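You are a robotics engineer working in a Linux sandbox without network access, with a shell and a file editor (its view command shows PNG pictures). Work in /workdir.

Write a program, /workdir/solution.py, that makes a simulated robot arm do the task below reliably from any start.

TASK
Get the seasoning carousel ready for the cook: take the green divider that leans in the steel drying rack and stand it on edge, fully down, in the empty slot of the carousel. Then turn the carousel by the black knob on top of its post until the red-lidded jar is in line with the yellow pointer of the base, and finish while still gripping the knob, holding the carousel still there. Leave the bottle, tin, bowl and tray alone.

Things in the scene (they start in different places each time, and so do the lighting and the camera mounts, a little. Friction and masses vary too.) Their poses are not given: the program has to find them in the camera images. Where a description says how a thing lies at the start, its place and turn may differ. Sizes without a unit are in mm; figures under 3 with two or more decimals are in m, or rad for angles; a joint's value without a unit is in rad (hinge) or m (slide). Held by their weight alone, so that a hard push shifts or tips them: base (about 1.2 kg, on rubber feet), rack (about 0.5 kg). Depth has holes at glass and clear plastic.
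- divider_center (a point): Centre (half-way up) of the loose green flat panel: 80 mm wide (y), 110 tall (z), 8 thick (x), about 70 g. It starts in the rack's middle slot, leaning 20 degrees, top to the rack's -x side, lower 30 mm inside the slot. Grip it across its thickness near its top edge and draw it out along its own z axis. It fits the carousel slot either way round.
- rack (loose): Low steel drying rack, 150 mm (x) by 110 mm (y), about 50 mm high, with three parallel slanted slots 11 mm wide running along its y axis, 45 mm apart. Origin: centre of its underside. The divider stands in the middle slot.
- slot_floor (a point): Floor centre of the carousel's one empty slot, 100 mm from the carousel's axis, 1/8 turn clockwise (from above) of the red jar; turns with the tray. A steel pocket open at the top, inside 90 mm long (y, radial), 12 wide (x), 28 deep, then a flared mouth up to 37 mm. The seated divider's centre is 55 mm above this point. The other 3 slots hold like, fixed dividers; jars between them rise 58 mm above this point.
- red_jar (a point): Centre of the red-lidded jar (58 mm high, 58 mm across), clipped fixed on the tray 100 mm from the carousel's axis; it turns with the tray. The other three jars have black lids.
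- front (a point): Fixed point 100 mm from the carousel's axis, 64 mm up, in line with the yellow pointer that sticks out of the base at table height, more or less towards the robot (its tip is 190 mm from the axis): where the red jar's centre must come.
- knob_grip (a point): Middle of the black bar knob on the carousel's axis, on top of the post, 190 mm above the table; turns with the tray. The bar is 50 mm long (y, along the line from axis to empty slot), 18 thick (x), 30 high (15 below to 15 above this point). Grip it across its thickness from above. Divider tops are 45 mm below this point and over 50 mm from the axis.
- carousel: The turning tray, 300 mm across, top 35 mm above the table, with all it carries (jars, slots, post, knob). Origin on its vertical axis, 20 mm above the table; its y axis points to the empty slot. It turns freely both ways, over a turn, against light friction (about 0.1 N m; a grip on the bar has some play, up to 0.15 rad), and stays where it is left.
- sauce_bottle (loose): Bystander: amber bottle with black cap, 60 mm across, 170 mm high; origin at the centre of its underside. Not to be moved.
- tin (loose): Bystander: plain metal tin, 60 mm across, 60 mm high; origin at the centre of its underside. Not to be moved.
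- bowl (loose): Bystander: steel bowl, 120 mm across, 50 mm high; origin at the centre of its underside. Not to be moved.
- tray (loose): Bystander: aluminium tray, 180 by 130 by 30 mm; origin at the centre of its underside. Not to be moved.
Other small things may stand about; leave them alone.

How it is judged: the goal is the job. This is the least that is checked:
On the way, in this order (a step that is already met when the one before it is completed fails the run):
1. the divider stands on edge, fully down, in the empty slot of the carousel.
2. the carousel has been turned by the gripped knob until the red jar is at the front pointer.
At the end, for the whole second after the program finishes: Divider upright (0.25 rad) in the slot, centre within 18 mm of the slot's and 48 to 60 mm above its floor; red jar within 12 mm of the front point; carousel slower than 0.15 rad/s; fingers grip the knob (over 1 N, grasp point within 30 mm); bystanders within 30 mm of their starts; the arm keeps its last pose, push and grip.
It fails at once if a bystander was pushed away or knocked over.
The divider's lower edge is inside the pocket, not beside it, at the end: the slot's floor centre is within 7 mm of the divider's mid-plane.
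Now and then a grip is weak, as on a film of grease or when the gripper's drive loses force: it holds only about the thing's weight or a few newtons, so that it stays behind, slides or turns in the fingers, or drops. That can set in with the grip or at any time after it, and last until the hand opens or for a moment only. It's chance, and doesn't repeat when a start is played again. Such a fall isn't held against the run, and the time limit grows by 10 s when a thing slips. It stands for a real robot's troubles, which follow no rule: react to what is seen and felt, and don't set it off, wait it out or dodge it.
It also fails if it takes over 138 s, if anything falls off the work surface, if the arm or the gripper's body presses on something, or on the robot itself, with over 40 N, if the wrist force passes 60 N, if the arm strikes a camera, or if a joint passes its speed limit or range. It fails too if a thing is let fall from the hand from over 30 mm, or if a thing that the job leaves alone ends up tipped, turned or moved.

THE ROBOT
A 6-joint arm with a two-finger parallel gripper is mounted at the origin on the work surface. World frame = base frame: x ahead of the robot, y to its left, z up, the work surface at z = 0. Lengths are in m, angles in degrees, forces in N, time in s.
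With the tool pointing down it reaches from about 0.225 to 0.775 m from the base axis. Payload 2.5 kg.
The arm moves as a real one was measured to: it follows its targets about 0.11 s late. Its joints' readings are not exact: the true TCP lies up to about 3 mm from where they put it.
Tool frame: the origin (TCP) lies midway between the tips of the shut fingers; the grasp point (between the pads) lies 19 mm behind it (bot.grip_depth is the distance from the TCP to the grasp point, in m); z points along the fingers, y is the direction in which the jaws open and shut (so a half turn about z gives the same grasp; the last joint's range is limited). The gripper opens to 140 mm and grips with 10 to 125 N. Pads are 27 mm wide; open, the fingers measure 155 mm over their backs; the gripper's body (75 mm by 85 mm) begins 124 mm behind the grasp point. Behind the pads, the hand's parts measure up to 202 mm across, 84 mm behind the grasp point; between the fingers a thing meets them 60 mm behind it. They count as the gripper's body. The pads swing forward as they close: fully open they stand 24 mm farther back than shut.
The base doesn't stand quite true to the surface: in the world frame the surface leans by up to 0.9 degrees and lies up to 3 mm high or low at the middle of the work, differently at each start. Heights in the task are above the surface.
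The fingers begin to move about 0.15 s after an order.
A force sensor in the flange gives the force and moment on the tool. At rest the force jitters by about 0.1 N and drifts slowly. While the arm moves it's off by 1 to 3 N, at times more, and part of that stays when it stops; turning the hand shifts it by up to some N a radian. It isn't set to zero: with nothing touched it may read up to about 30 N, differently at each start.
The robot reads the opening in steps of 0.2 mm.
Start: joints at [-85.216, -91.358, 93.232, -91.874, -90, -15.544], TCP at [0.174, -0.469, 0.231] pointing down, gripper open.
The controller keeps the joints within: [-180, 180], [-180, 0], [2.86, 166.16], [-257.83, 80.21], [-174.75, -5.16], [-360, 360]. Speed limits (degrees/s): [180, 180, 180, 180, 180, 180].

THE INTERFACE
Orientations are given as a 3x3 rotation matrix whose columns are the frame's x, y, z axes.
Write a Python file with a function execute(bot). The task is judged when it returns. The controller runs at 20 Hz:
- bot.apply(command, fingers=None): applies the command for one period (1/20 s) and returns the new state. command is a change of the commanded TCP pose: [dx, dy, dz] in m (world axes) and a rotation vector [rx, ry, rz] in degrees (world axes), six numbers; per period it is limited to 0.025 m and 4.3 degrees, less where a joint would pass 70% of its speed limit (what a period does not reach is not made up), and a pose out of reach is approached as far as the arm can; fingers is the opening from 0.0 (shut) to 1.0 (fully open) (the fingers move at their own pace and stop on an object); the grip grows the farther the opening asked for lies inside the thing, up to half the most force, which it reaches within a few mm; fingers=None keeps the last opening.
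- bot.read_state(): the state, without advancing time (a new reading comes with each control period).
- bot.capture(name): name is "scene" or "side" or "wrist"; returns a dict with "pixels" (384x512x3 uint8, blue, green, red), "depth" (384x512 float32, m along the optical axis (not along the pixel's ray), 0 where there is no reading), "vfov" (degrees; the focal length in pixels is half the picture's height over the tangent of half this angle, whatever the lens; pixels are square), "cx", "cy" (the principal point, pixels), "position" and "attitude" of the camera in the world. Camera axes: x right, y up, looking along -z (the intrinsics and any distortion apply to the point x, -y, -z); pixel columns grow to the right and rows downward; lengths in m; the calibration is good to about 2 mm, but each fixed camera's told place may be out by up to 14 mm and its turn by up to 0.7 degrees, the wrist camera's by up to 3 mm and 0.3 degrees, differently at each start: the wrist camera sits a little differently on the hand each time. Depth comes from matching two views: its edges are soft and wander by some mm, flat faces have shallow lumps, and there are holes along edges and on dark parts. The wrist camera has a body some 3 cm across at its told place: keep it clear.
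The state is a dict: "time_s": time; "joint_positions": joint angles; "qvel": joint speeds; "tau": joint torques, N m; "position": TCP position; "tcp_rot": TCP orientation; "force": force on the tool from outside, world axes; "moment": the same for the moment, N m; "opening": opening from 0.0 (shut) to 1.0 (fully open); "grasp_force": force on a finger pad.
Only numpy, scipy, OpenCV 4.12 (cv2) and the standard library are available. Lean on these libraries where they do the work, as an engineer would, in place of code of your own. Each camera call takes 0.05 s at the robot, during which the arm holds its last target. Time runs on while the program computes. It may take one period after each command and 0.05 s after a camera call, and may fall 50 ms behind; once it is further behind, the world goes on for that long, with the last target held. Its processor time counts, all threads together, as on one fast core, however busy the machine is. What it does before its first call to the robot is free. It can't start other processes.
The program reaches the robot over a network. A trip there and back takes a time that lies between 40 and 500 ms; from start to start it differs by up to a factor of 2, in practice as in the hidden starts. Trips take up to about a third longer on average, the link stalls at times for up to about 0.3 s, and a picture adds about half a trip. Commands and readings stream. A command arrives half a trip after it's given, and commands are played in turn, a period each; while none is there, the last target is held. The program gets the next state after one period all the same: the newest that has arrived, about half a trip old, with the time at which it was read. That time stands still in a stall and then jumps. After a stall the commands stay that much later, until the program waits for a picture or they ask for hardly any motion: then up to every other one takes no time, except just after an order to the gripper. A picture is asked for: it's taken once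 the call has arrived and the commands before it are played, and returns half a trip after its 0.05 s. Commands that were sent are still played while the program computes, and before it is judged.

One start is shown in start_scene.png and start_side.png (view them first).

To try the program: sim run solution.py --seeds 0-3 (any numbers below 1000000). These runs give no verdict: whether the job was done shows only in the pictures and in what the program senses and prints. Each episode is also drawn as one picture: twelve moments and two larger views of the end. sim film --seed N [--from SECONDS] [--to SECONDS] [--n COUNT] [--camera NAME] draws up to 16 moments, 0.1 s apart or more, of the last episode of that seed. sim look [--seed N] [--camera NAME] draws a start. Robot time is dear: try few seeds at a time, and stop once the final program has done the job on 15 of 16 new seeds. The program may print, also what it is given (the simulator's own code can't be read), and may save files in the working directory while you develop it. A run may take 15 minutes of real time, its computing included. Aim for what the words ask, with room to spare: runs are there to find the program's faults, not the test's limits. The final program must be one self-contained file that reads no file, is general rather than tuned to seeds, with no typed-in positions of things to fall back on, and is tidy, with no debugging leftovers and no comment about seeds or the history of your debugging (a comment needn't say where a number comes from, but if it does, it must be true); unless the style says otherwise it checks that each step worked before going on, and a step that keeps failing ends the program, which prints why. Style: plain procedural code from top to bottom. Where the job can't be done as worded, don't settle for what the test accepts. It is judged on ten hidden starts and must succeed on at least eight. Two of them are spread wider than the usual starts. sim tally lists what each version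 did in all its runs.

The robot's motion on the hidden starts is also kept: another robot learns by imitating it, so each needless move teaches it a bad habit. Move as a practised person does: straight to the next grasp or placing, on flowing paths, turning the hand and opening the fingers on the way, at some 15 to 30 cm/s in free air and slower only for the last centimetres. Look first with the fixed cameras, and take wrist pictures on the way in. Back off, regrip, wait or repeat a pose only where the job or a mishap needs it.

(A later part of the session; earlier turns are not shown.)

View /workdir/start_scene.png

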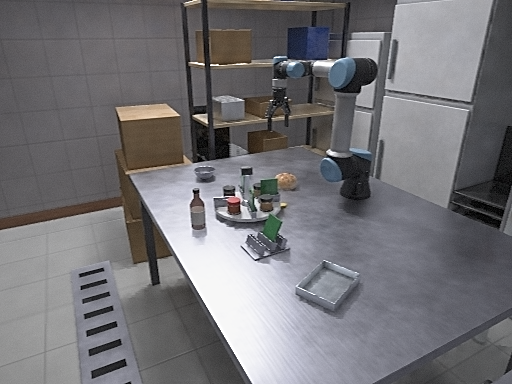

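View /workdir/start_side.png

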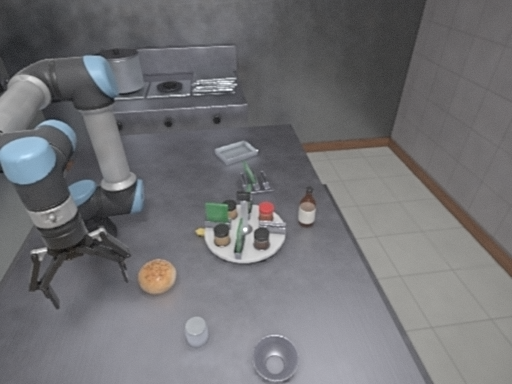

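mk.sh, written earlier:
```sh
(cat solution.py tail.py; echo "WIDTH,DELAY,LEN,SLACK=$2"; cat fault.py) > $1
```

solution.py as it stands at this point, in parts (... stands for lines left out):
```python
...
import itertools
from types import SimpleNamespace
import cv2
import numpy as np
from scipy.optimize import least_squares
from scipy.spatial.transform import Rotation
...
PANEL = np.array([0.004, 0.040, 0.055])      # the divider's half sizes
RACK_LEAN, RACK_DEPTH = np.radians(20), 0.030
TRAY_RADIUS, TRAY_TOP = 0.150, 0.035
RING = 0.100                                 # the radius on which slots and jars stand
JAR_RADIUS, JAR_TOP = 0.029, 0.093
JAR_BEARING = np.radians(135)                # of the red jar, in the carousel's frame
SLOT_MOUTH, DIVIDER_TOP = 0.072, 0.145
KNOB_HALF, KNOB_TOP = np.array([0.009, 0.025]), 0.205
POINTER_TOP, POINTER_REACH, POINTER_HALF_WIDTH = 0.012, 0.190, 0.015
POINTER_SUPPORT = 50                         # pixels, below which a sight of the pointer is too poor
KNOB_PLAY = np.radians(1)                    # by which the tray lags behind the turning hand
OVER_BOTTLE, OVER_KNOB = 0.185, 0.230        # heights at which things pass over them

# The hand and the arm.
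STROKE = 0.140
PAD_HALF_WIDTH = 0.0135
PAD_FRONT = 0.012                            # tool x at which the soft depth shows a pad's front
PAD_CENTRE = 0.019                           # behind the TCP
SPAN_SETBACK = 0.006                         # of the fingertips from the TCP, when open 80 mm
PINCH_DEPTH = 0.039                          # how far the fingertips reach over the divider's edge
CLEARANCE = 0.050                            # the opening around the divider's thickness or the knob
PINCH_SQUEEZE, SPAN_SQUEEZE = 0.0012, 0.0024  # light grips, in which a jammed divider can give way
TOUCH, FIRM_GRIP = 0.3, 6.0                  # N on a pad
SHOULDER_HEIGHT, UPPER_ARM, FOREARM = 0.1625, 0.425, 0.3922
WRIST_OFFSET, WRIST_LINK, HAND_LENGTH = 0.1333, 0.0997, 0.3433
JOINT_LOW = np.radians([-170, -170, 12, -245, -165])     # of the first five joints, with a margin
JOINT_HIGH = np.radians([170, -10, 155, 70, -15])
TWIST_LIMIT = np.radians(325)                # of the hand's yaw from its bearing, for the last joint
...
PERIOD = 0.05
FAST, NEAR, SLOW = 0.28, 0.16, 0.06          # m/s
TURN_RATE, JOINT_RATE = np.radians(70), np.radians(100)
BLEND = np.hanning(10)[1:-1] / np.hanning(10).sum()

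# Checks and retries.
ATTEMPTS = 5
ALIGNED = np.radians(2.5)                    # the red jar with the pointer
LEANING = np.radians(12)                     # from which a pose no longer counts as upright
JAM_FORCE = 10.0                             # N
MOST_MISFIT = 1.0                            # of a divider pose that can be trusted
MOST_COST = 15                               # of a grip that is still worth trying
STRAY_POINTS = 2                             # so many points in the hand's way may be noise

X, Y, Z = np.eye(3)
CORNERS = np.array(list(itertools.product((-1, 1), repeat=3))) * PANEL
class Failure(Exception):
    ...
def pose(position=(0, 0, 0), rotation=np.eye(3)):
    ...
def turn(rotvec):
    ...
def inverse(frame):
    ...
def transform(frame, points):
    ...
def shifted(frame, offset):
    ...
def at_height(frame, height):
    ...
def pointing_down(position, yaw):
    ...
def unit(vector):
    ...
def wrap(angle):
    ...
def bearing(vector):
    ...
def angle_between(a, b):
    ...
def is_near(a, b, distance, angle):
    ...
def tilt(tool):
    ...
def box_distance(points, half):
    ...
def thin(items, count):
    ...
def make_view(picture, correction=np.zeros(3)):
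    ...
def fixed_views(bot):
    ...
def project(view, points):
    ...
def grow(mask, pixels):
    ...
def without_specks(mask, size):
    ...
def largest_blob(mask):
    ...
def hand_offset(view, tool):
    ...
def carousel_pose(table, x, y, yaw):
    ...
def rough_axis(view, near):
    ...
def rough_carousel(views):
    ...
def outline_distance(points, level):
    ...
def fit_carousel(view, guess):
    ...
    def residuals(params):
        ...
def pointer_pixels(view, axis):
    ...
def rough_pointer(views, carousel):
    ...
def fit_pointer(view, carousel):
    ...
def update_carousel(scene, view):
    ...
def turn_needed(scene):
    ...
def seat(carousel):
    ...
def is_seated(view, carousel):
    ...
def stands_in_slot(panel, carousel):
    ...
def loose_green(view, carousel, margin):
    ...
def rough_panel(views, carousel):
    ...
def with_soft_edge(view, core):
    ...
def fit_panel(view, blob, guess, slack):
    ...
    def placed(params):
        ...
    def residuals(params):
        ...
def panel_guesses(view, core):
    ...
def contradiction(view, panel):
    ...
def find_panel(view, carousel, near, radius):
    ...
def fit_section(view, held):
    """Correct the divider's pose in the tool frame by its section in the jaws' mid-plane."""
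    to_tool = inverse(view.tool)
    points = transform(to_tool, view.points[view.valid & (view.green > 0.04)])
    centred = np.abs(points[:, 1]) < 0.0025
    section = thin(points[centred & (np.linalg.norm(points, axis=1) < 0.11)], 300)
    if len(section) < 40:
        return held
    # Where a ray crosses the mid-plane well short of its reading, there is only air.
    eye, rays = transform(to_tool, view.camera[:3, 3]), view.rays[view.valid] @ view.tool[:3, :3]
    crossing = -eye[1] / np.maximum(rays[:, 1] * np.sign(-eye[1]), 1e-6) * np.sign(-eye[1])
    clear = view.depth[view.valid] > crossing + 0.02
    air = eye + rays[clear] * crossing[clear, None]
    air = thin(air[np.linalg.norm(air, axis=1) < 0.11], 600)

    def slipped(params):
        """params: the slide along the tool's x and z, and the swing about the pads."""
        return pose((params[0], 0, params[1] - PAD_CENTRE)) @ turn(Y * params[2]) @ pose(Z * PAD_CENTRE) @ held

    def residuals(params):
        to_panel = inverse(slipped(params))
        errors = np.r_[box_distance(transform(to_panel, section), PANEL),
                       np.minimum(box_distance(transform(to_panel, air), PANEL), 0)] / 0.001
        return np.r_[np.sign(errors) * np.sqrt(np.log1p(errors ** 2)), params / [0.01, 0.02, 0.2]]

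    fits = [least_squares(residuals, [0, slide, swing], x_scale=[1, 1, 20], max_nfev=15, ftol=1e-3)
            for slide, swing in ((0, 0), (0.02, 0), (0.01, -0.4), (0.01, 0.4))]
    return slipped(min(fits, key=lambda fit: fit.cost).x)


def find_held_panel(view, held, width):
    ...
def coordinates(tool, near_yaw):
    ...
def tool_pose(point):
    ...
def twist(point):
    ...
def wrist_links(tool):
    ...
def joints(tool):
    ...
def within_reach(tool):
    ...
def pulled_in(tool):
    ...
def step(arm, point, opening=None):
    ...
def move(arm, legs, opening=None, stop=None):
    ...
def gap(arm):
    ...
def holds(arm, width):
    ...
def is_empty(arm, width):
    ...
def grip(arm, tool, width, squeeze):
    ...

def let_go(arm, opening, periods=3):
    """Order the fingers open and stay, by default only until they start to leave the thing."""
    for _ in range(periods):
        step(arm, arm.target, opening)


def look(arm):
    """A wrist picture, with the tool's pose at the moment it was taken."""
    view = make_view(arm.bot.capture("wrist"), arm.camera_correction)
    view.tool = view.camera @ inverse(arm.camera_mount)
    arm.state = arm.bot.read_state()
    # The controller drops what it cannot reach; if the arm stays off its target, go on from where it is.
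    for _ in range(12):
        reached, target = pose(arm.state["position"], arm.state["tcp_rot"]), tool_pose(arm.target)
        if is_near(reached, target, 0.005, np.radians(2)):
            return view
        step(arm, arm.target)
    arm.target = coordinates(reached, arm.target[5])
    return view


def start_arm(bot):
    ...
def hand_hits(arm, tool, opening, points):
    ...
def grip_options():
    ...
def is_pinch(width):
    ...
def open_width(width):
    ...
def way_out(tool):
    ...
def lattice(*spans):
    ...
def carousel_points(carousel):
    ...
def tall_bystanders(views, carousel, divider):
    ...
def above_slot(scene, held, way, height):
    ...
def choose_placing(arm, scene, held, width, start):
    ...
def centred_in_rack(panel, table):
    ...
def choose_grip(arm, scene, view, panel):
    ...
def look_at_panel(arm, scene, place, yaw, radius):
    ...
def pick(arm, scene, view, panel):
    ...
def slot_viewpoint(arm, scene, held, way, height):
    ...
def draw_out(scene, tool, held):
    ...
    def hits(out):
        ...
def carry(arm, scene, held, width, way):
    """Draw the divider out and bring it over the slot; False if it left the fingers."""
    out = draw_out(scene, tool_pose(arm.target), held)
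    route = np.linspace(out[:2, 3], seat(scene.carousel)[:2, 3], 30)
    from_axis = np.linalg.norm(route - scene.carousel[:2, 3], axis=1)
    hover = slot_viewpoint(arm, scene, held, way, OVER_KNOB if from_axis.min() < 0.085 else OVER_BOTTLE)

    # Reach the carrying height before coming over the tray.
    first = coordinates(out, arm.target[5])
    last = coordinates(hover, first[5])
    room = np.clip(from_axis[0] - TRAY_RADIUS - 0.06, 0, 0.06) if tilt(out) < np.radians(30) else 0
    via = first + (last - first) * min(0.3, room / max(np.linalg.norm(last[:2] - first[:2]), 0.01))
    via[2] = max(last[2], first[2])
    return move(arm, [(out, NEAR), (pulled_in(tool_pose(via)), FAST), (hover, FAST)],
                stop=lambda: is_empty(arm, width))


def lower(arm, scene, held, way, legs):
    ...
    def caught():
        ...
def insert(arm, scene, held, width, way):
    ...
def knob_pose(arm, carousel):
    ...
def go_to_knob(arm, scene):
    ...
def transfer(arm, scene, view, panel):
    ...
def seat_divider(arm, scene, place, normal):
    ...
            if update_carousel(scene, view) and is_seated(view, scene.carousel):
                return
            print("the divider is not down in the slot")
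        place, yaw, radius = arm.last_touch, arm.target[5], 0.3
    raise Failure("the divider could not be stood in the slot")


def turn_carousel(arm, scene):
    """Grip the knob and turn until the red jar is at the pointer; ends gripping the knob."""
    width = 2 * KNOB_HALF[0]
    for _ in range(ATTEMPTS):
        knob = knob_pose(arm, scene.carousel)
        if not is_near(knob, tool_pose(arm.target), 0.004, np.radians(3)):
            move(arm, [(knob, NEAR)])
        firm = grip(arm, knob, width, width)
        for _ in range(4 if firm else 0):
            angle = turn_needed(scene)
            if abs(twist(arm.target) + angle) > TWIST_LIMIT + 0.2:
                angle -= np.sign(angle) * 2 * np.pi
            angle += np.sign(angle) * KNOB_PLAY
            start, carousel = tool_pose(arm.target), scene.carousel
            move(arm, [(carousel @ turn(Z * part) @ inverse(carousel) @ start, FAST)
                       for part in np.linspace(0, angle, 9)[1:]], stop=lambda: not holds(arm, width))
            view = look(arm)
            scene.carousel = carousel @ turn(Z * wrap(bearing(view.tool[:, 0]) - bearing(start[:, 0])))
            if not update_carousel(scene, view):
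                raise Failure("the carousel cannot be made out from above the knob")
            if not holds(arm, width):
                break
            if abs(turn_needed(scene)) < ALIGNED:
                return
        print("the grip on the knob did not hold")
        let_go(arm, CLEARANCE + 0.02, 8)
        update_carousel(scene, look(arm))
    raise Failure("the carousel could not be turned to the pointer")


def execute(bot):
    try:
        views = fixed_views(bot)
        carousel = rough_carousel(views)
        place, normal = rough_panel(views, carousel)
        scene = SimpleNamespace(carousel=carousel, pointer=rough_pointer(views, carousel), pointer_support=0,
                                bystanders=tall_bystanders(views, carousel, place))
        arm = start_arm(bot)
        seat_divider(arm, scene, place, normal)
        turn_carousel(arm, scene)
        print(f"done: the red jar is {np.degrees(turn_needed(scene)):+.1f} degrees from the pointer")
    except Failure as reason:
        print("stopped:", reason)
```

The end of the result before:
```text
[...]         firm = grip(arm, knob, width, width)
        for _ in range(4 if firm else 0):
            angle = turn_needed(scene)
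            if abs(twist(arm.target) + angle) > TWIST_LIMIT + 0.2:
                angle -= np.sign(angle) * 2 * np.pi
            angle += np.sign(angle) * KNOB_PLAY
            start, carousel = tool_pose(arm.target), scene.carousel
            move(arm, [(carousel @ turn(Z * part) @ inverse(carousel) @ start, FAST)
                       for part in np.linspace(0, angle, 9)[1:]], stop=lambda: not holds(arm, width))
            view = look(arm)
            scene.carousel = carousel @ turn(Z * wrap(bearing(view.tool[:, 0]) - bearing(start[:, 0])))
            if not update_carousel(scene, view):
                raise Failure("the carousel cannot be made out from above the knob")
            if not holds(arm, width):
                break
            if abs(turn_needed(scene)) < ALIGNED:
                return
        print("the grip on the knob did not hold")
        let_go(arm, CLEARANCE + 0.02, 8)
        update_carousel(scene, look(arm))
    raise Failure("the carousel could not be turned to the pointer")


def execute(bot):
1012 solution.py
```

```bash
cd /workdir; python3 - <<'E'
exec(open('ed.py').read())
between('KNOB_PLAY','OVER_BOTTLE','')
between('def turn_carousel','def execute','''def turn_knob(arm, scene):
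    """Turn the gripped knob by what is still needed and see where that leaves the carousel."""
    angle = turn_needed(scene)
    if abs(twist(arm.target) + angle) > TWIST_LIMIT + 0.2:
        angle -= np.sign(angle) * 2 * np.pi
    start, yaw, carousel = tool_pose(arm.target), arm.target[5], scene.carousel
    move(arm, [(carousel @ turn(Z * part) @ inverse(carousel) @ start, FAST) for part in np.linspace(0, angle, 9)[1:]],
         stop=lambda: not holds(arm, KNOB_WIDTH))
    view = look(arm)
    pictured_yaw = coordinates(view.tool, arm.target[5])[5]
    scene.carousel = carousel @ turn(Z * (pictured_yaw - yaw))
    if not update_carousel(scene, view):
        raise Failure("the carousel cannot be made out from above the knob")
    # The hand was still catching up with its target when the picture was taken.
    scene.carousel = scene.carousel @ turn(Z * (arm.target[5] - pictured_yaw))
    come_to_rest(arm)


def turn_carousel(arm, scene):
    """Grip the knob and turn until the red jar is at the pointer; ends gripping the knob."""
    for _ in range(2 * ATTEMPTS):
        if not holds(arm, KNOB_WIDTH):
            knob = knob_pose(arm, scene.carousel)
            if not is_near(knob, tool_pose(arm.target), 0.004, np.radians(3)):
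                move(arm, [(knob, NEAR)])
            grip(arm, knob, KNOB_WIDTH, KNOB_WIDTH)
        if holds(arm, KNOB_WIDTH):
            turn_knob(arm, scene)
        if not holds(arm, KNOB_WIDTH):
            print("the grip on the knob did not hold")
            let_go(arm, CLEARANCE + 0.02, 8)
            update_carousel(scene, look(arm))
        elif abs(turn_needed(scene)) < ALIGNED:
            return
    raise Failure("the carousel could not be turned to the pointer")


''')
rep("KNOB_HALF, KNOB_TOP = np.array([0.009, 0.025]), 0.205\n","KNOB_WIDTH, KNOB_TOP = 0.018, 0.205\nKNOB_HALF = np.array([KNOB_WIDTH / 2, 0.025])\n")
rep('''def look(arm):''','''def come_to_rest(arm):
    for _ in range(20):
        if np.abs(arm.state["qvel"]).max() < STILL:
            return
        step(arm, arm.target)


def look(arm):''')
rep("JAM_FORCE =","STILL = 1.0                                  # degrees/s, of a joint\nJAM_FORCE =")
rep('''    crossing = -eye[1] / np.maximum(rays[:, 1] * np.sign(-eye[1]), 1e-6) * np.sign(-eye[1])
''','''    crossing = abs(eye[1]) / np.maximum(-np.sign(eye[1]) * rays[:, 1], 1e-6)
''')
save()
E
tail -18 solution.py; cat solution.py tail.py > f6.py; cat >> f6.py <<'E'
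_cg=choose_grip;_n=[0]
def choose_grip(*a):
    t,h,w=_cg(*a);_n[0]+=1
    if _n[0]==1: t=t@pose(-Z*.019)@turn(Y*.35)@pose(Z*.005)
    return t,h,w
_wo=way_out
def draw_out(scene,tool,held):
    return shifted(tool,.06*way_out(tool))
E
sim run f6.py --seeds 3,8
```

```text
        elif abs(turn_needed(scene)) < ALIGNED:
            return
    raise Failure("the carousel could not be turned to the pointer")


def execute(bot):
    try:
        views = fixed_views(bot)
        carousel = rough_carousel(views)
        place, normal = rough_panel(views, carousel)
        scene = SimpleNamespace(carousel=carousel, pointer=rough_pointer(views, carousel), pointer_support=0,
                                bystanders=tall_bystanders(views, carousel, place))
        arm = start_arm(bot)
        seat_divider(arm, scene, place, normal)
        turn_carousel(arm, scene)
        print(f"done: the red jar is {np.degrees(turn_needed(scene)):+.1f} degrees from the pointer")
    except Failure as reason:
        print("stopped:", reason)
seed 3: ran (18.54 s, 0.19 s of it while the program computed)
  peaks (forces smoothed over 0.04 s; joint_speed as a share of its limit): {'wrist_N': 5.56, 'joint_speed': 0.54}
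  printed:
    tag 0.4895_-0.9630
      0.9 rough_pointer (-174.6, [565.6, 105.6], -19.1)
      3.9 find_panel ([524.9, -226.8, 66.2], 'lean', 27.2, 'misfit', 0.59, 'from', [500.2, -217.6, 54.3])
      3.9 choose_grip ([523.2, -226.5, 82.9], 21.0, 0.008)
      6.0 grip (True, 7.3, 14.9)
      8.9 update_carousel (True, [559.1, 99.1, 0.3], 'yaw', -16.3, 'ptr', -174.6, 0.0, 'need', 156.7)
      8.9 find_held_panel ([0.0, 13.5, -11.7], [22.7, -0.0, -0.0])
    the divider has turned in the fingers
     13.0 update_carousel (True, [559.0, 99.3, 0.4], 'yaw', -16.8, 'ptr', -175.6, 164.0, 'need', 156.2)
     13.0 is_seated True
     13.6 grip (True, 15.4, 63.4)
     16.9 update_carousel (True, [559.8, 97.3, 0.3], 'yaw', 138.3, 'ptr', -175.3, 364.0, 'need', 1.5)
    done: the red jar is +0.3 degrees from the pointer
     17.0 end [-4.0, -82.4, 91.7, -100.2, -89.6, -143.3] 63.00149917602539
seed 8: ran (20.32 s, 0.2 s of it while the program computed)
  peaks (forces smoothed over 0.04 s; joint_speed as a share of its limit): {'wrist_N': 7.62, 'joint_speed': 0.51}
  printed:
    tag 0.5127_-0.9630
      1.3 rough_pointer (-168.0, [526.8, -87.5], -117.6)
      5.9 find_panel ([522.3, 210.2, 70.9], 'lean', 25.8, 'misfit', 0.61, 'from', [498.6, 201.7, 87.7])
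      5.9 choose_grip ([520.9, 209.9, 87.6], 19.7, 0.008)
      8.0 grip (True, 7.3, 14.7)
     11.0 update_carousel (True, [526.8, -70.9, 3.4], 'yaw', -117.2, 'ptr', -166.3, 157.0, 'need', -94.1)
     11.2 find_held_panel ([0.0, 14.5, -10.8], [21.1, -0.0, -0.0])
    the divider has turned in the fingers
     15.4 update_carousel (True, [528.7, -70.8, 3.5], 'yaw', -117.4, 'ptr', -166.7, 347.0, 'need', -94.3)
     15.4 is_seated True
     16.2 grip (True, 15.4, 63.4)
     18.5 update_carousel (True, [529.2, -72.1, 3.6], 'yaw', 149.2, 'ptr', -166.9, 334.0, 'need', -1.0)
    done: the red jar is +0.1 degrees from the pointer
     18.6 end [-22.0, -85.7, 94.6, -98.7, -90.3, 189.7] 62.87021040916443
seed 3 drawn, picture: /workdir/pics/film_41_3.png
seed 8 drawn, picture: /workdir/pics/film_41_8.png
2 run
```

```bash
cd /workdir; sim run solution.py --seeds 200-207
```

```text
seed 200: ran (17.96 s, 0.11 s of it while the program computed)
  peaks (forces smoothed over 0.04 s; joint_speed as a share of its limit): {'wrist_N': 13.02, 'joint_speed': 0.52}
  printed:
    done: the red jar is -0.1 degrees from the pointer
seed 201: ran (18.28 s, 0.12 s of it while the program computed)
  peaks (forces smoothed over 0.04 s; joint_speed as a share of its limit): {'wrist_N': 4.87, 'joint_speed': 0.52}
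  printed:
    done: the red jar is +0.1 degrees from the pointer
seed 202: ran (22.08 s, 0.13 s of it while the program computed)
  peaks (forces smoothed over 0.04 s; joint_speed as a share of its limit): {'wrist_N': 7.63, 'joint_speed': 0.51}
  printed:
    done: the red jar is -1.2 degrees from the pointer
seed 203: ran (19.01 s, 0.13 s of it while the program computed)
  peaks (forces smoothed over 0.04 s; joint_speed as a share of its limit): {'wrist_N': 12.74, 'joint_speed': 0.52}
  printed:
    done: the red jar is +0.0 degrees from the pointer
seed 204: ran (20.84 s, 0.12 s of it while the program computed)
  peaks (forces smoothed over 0.04 s; joint_speed as a share of its limit): {'wrist_N': 3.79, 'joint_speed': 0.53}
  printed:
    done: the red jar is -0.5 degrees from the pointer
seed 205: ran (18.95 s, 0.13 s of it while the program computed)
  peaks (forces smoothed over 0.04 s; joint_speed as a share of its limit): {'wrist_N': 11.48, 'joint_speed': 0.5}
  printed:
    done: the red jar is +0.1 degrees from the pointer
seed 206: ran (16.91 s, 0.13 s of it while the program computed)
  peaks (forces smoothed over 0.04 s; joint_speed as a share of its limit): {'wrist_N': 5.67, 'joint_speed': 0.51}
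  printed:
    done: the red jar is -0.1 degrees from the pointer
seed 207: ran (19.19 s, 0.12 s of it while the program computed)
  peaks (forces smoothed over 0.04 s; joint_speed as a share of its limit): {'wrist_N': 5.89, 'joint_speed': 0.52}
  printed:
    done: the red jar is -1.4 degrees from the pointer
seed 200 drawn, picture: /workdir/pics/film_49_200.png
seed 201 drawn, picture: /workdir/pics/film_49_201.png
seed 202 drawn, picture: /workdir/pics/film_49_202.png
seed 203 drawn, picture: /workdir/pics/film_49_203.png
seed 204 drawn, picture: /workdir/pics/film_49_204.png
seed 205 drawn, picture: /workdir/pics/film_49_205.png
seed 206 drawn, picture: /workdir/pics/film_49_206.png
seed 207 drawn, picture: /workdir/pics/film_49_207.png
8 run
```

```bash
cd /workdir; sim run solution.py --seeds 208-215 | grep -v drawn; python3 - <<'E'
import cv2,glob,numpy as np
for k,b in enumerate((200,208)):
    I=[cv2.imread(glob.glob('pics/film_*_%d.png'%s)[0])[675:] for s in range(b,b+8)]
    cv2.imwrite('pics/end%d.png'%k,cv2.resize(np.vstack([np.hstack(I[i:i+2]) for i in(0,2,4,6)]),None,fx=.82,fy=.82,interpolation=cv2.INTER_AREA))
E
```

View /workdir/pics/end0.png

View /workdir/pics/end1.png

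```text
seed 208: ran (18.92 s, 0.12 s of it while the program computed)
  peaks (forces smoothed over 0.04 s; joint_speed as a share of its limit): {'wrist_N': 6.98, 'joint_speed': 0.49}
  printed:
    done: the red jar is +0.0 degrees from the pointer
seed 209: ran (17.43 s, 0.12 s of it while the program computed)
  peaks (forces smoothed over 0.04 s; joint_speed as a share of its limit): {'wrist_N': 12.65, 'joint_speed': 0.45}
  printed:
    done: the red jar is -0.6 degrees from the pointer
seed 210: ran (17.92 s, 0.12 s of it while the program computed)
  peaks (forces smoothed over 0.04 s; joint_speed as a share of its limit): {'wrist_N': 14.2, 'joint_speed': 0.45}
  printed:
    done: the red jar is +0.0 degrees from the pointer
seed 211: ran (19.73 s, 0.12 s of it while the program computed)
  peaks (forces smoothed over 0.04 s; joint_speed as a share of its limit): {'wrist_N': 15.7, 'joint_speed': 0.52}
  printed:
    done: the red jar is +0.3 degrees from the pointer
seed 212: ran (17.97 s, 0.11 s of it while the program computed)
  peaks (forces smoothed over 0.04 s; joint_speed as a share of its limit): {'wrist_N': 12.56, 'joint_speed': 0.54}
  printed:
    done: the red jar is +0.1 degrees from the pointer
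seed 213: ran (17.29 s, 0.06 s of it while the program computed)
  peaks (forces smoothed over 0.04 s; joint_speed as a share of its limit): {'wrist_N': 6.73, 'joint_speed': 0.51}
  printed:
    done: the red jar is -0.7 degrees from the pointer
seed 214: ran (20.82 s, 0.11 s of it while the program computed)
  peaks (forces smoothed over 0.04 s; joint_speed as a share of its limit): {'wrist_N': 16.67, 'joint_speed': 0.45}
  printed:
    done: the red jar is +0.0 degrees from the pointer
seed 215: ran (19.32 s, 0.12 s of it while the program computed)
  peaks (forces smoothed over 0.04 s; joint_speed as a share of its limit): {'wrist_N': 11.82, 'joint_speed': 0.52}
  printed:
    done: the red jar is -0.0 degrees from the pointer
8 run
```

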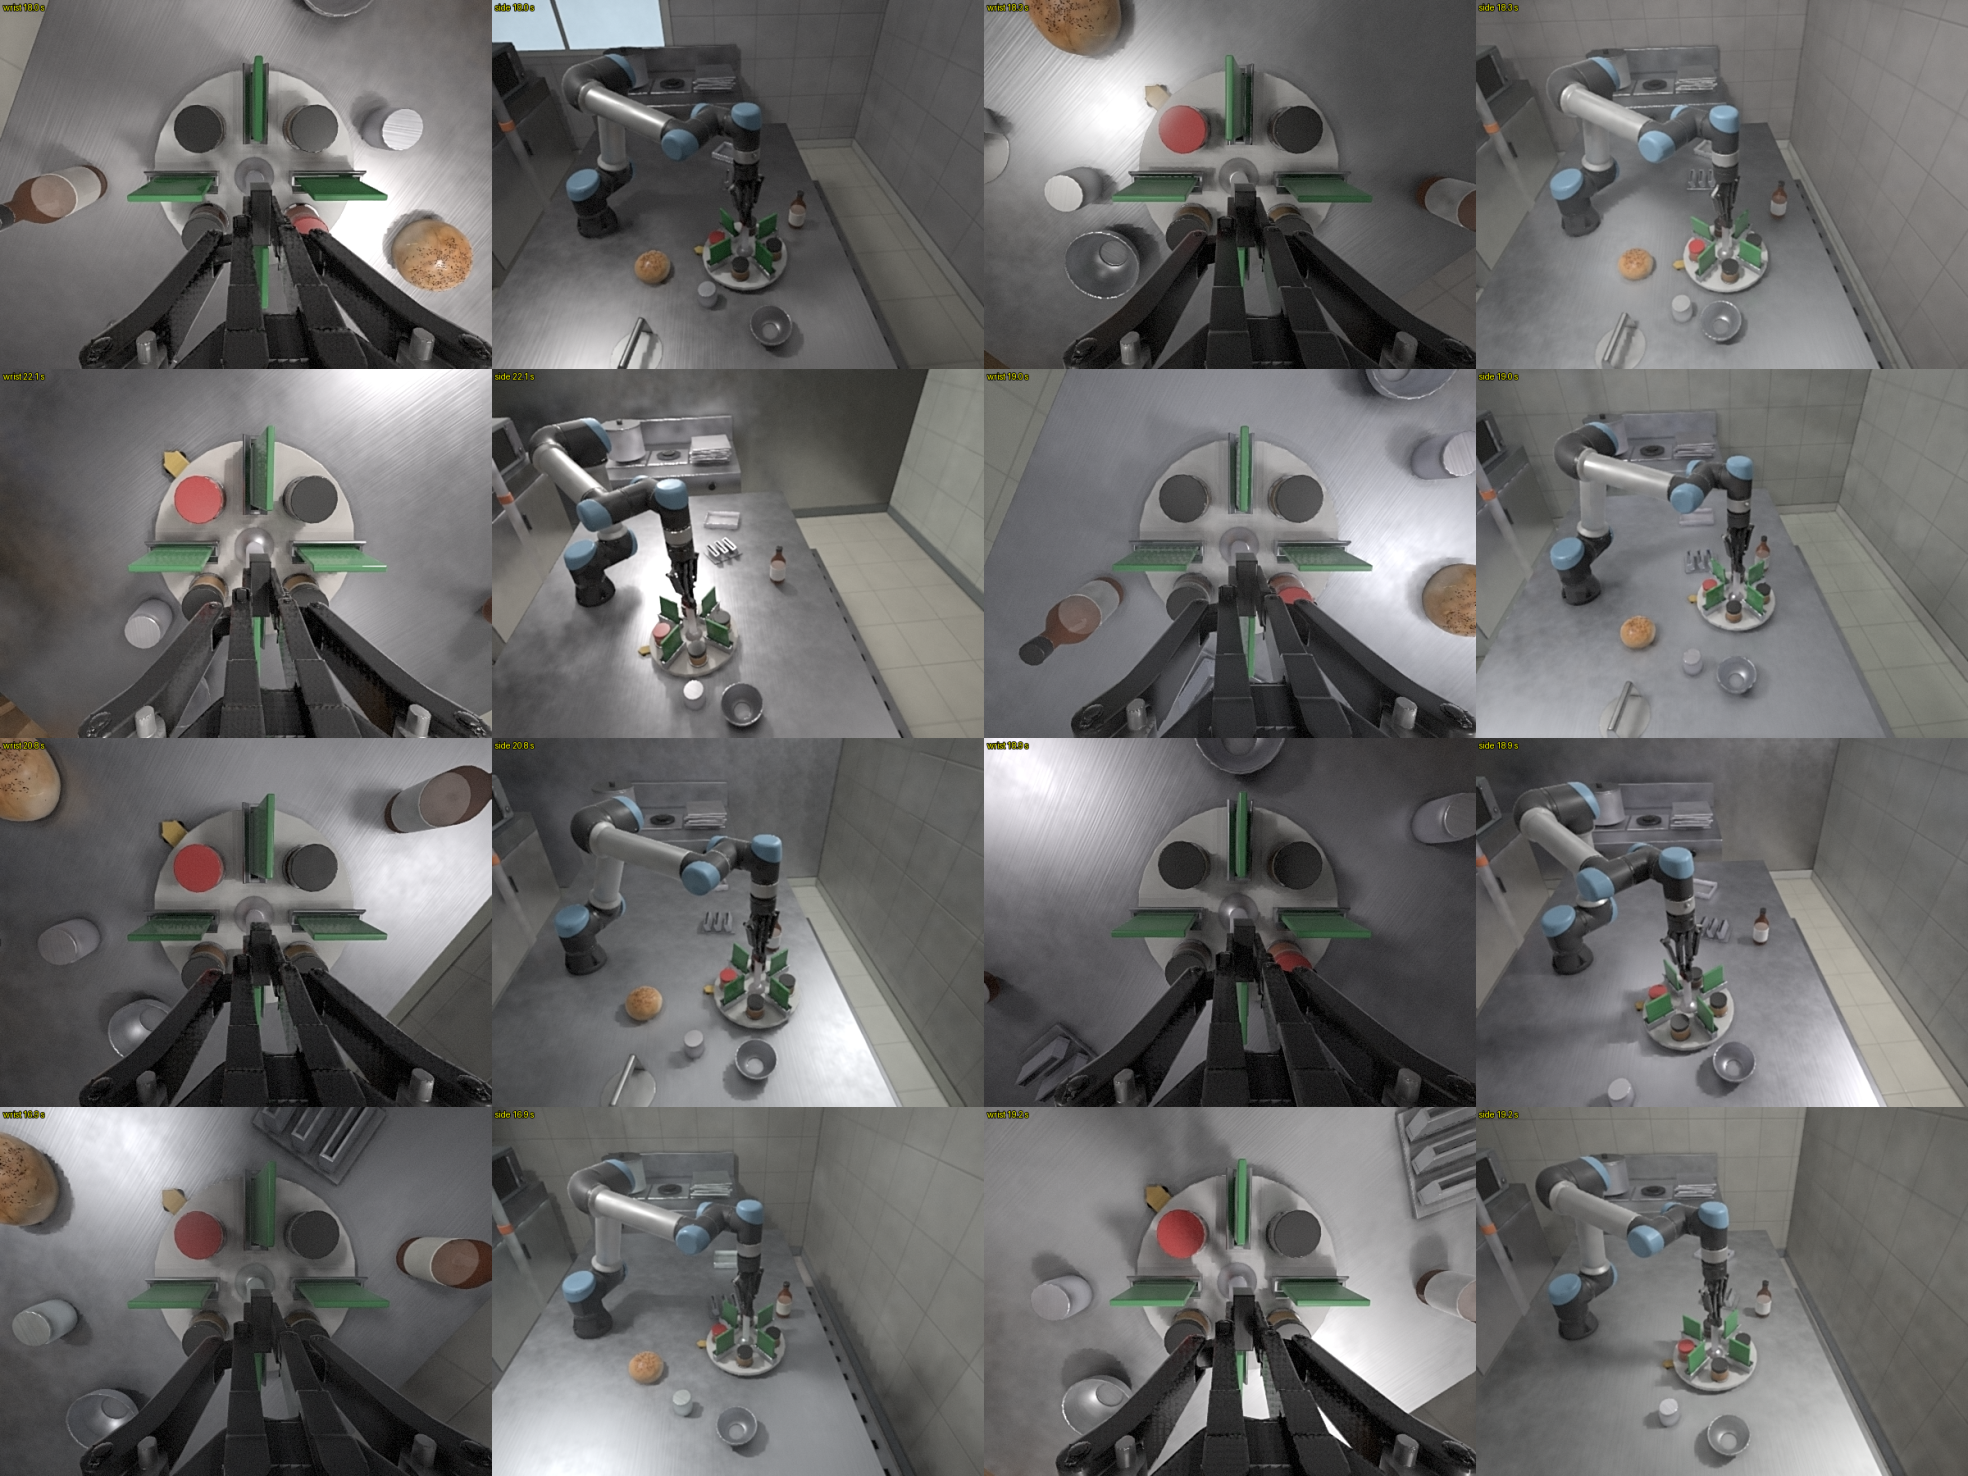

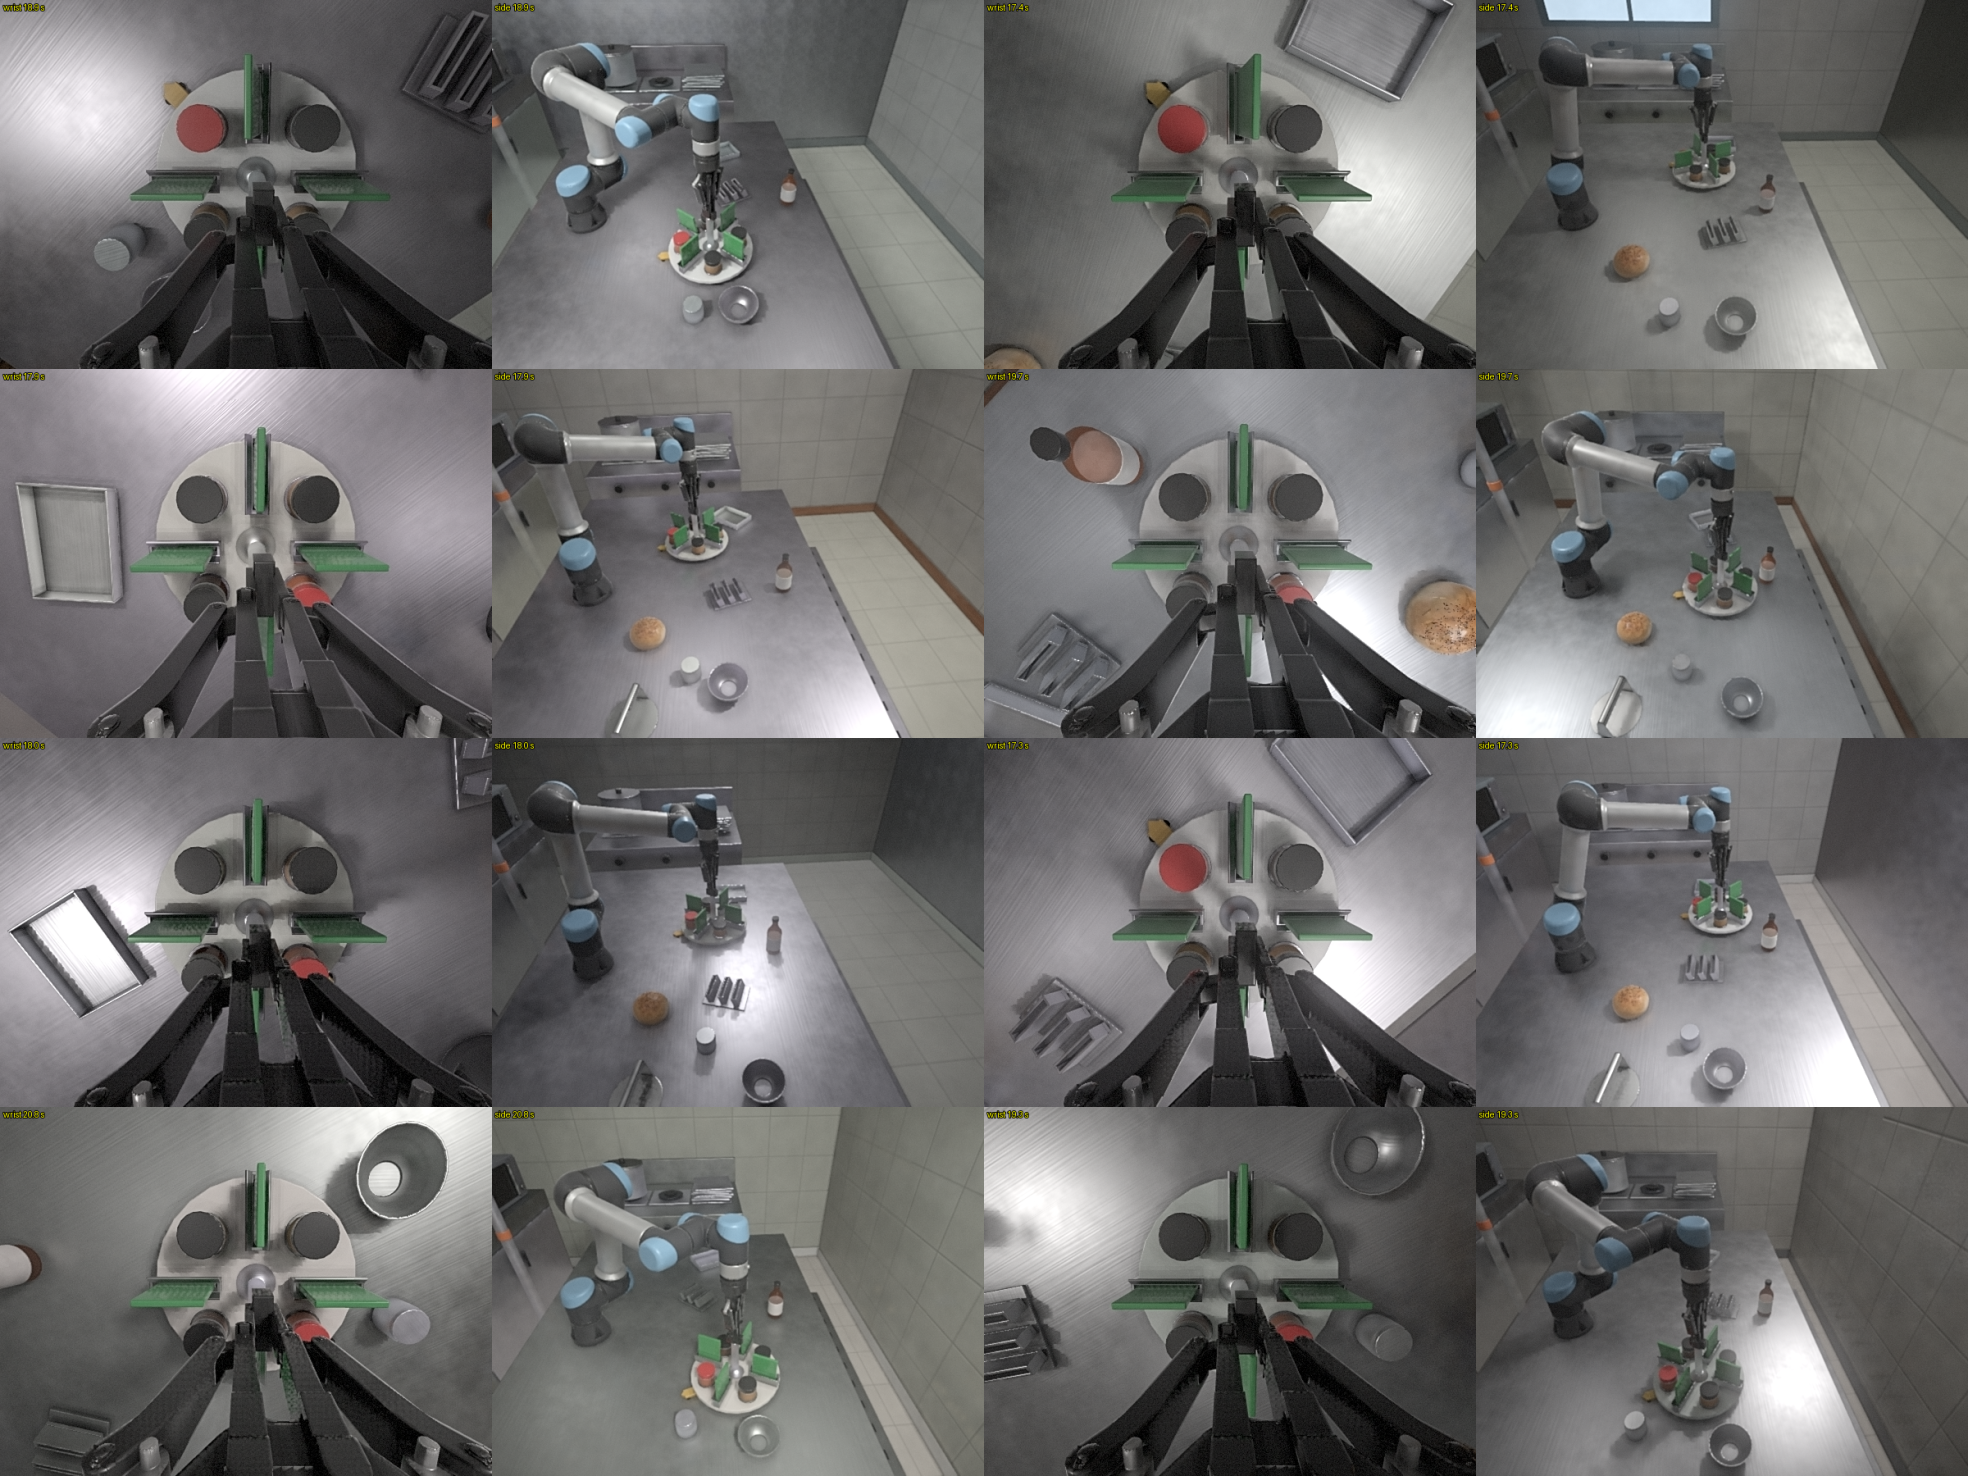

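```bash
cd /workdir; sim tally; rm -rf data __pycache__ f?.py dev.py tail.py fault.py ed.py v.py v2.py p1.py util.py coarse.py grab*.py mk.sh; ls; grep -niE "seed|debug|open\(" solution.py
```

```text
versions 1-4: 16 runs
version 5, dev.py: 8 runs, on seeds 2-9; peak wrist force 17 N, highest fall 0 mm, largest shift of a thing to be left alone 0 mm
version 6, f1.py: 1 runs, on seeds 3; peak wrist force 6 N, highest fall 0 mm, largest shift of a thing to be left alone 0 mm
version 7, f2.py: 1 runs, on seeds 4; peak wrist force 3 N, highest fall 115 mm, largest shift of a thing to be left alone 0 mm
version 8, f2.py: 2 runs, on seeds 4-5; peak wrist force 50 N, highest fall 113 mm, largest shift of a thing to be left alone 0 mm
version 9, f2.py: 3 runs, on seeds 4,8-9; peak wrist force 50 N, highest fall 164 mm, largest shift of a thing to be left alone 0 mm
version 10, f2.py: 2 runs, on seeds 4,6; peak wrist force 3 N, highest fall 95 mm, largest shift of a thing to be left alone 0 mm
version 11, f3.py: 1 runs, on seeds 2; peak wrist force 9 N, highest fall 0 mm, largest shift of a thing to be left alone 0 mm
version 12, f2.py: 2 runs, on seeds 4,6; peak wrist force 40 N, highest fall 104 mm, largest shift of a thing to be left alone 0 mm
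version 13, f4.py: 2 runs, on seeds 3,7; peak wrist force 64 N, highest fall 102 mm, largest shift of a thing to be left alone 2 mm
version 14, f5.py: 1 runs, on seeds 1; peak wrist force 2 N, highest fall 159 mm, largest shift of a thing to be left alone 0 mm
version 15, f6.py: 2 runs, on seeds 3,8; peak wrist force 8 N, highest fall 0 mm, largest shift of a thing to be left alone 0 mm
version 16, solution.py as it stands: 16 runs, on seeds 200-215; peak wrist force 17 N, highest fall 0 mm, largest shift of a thing to be left alone 0 mm
pics
solution.py
start_scene.png
start_side.png
```

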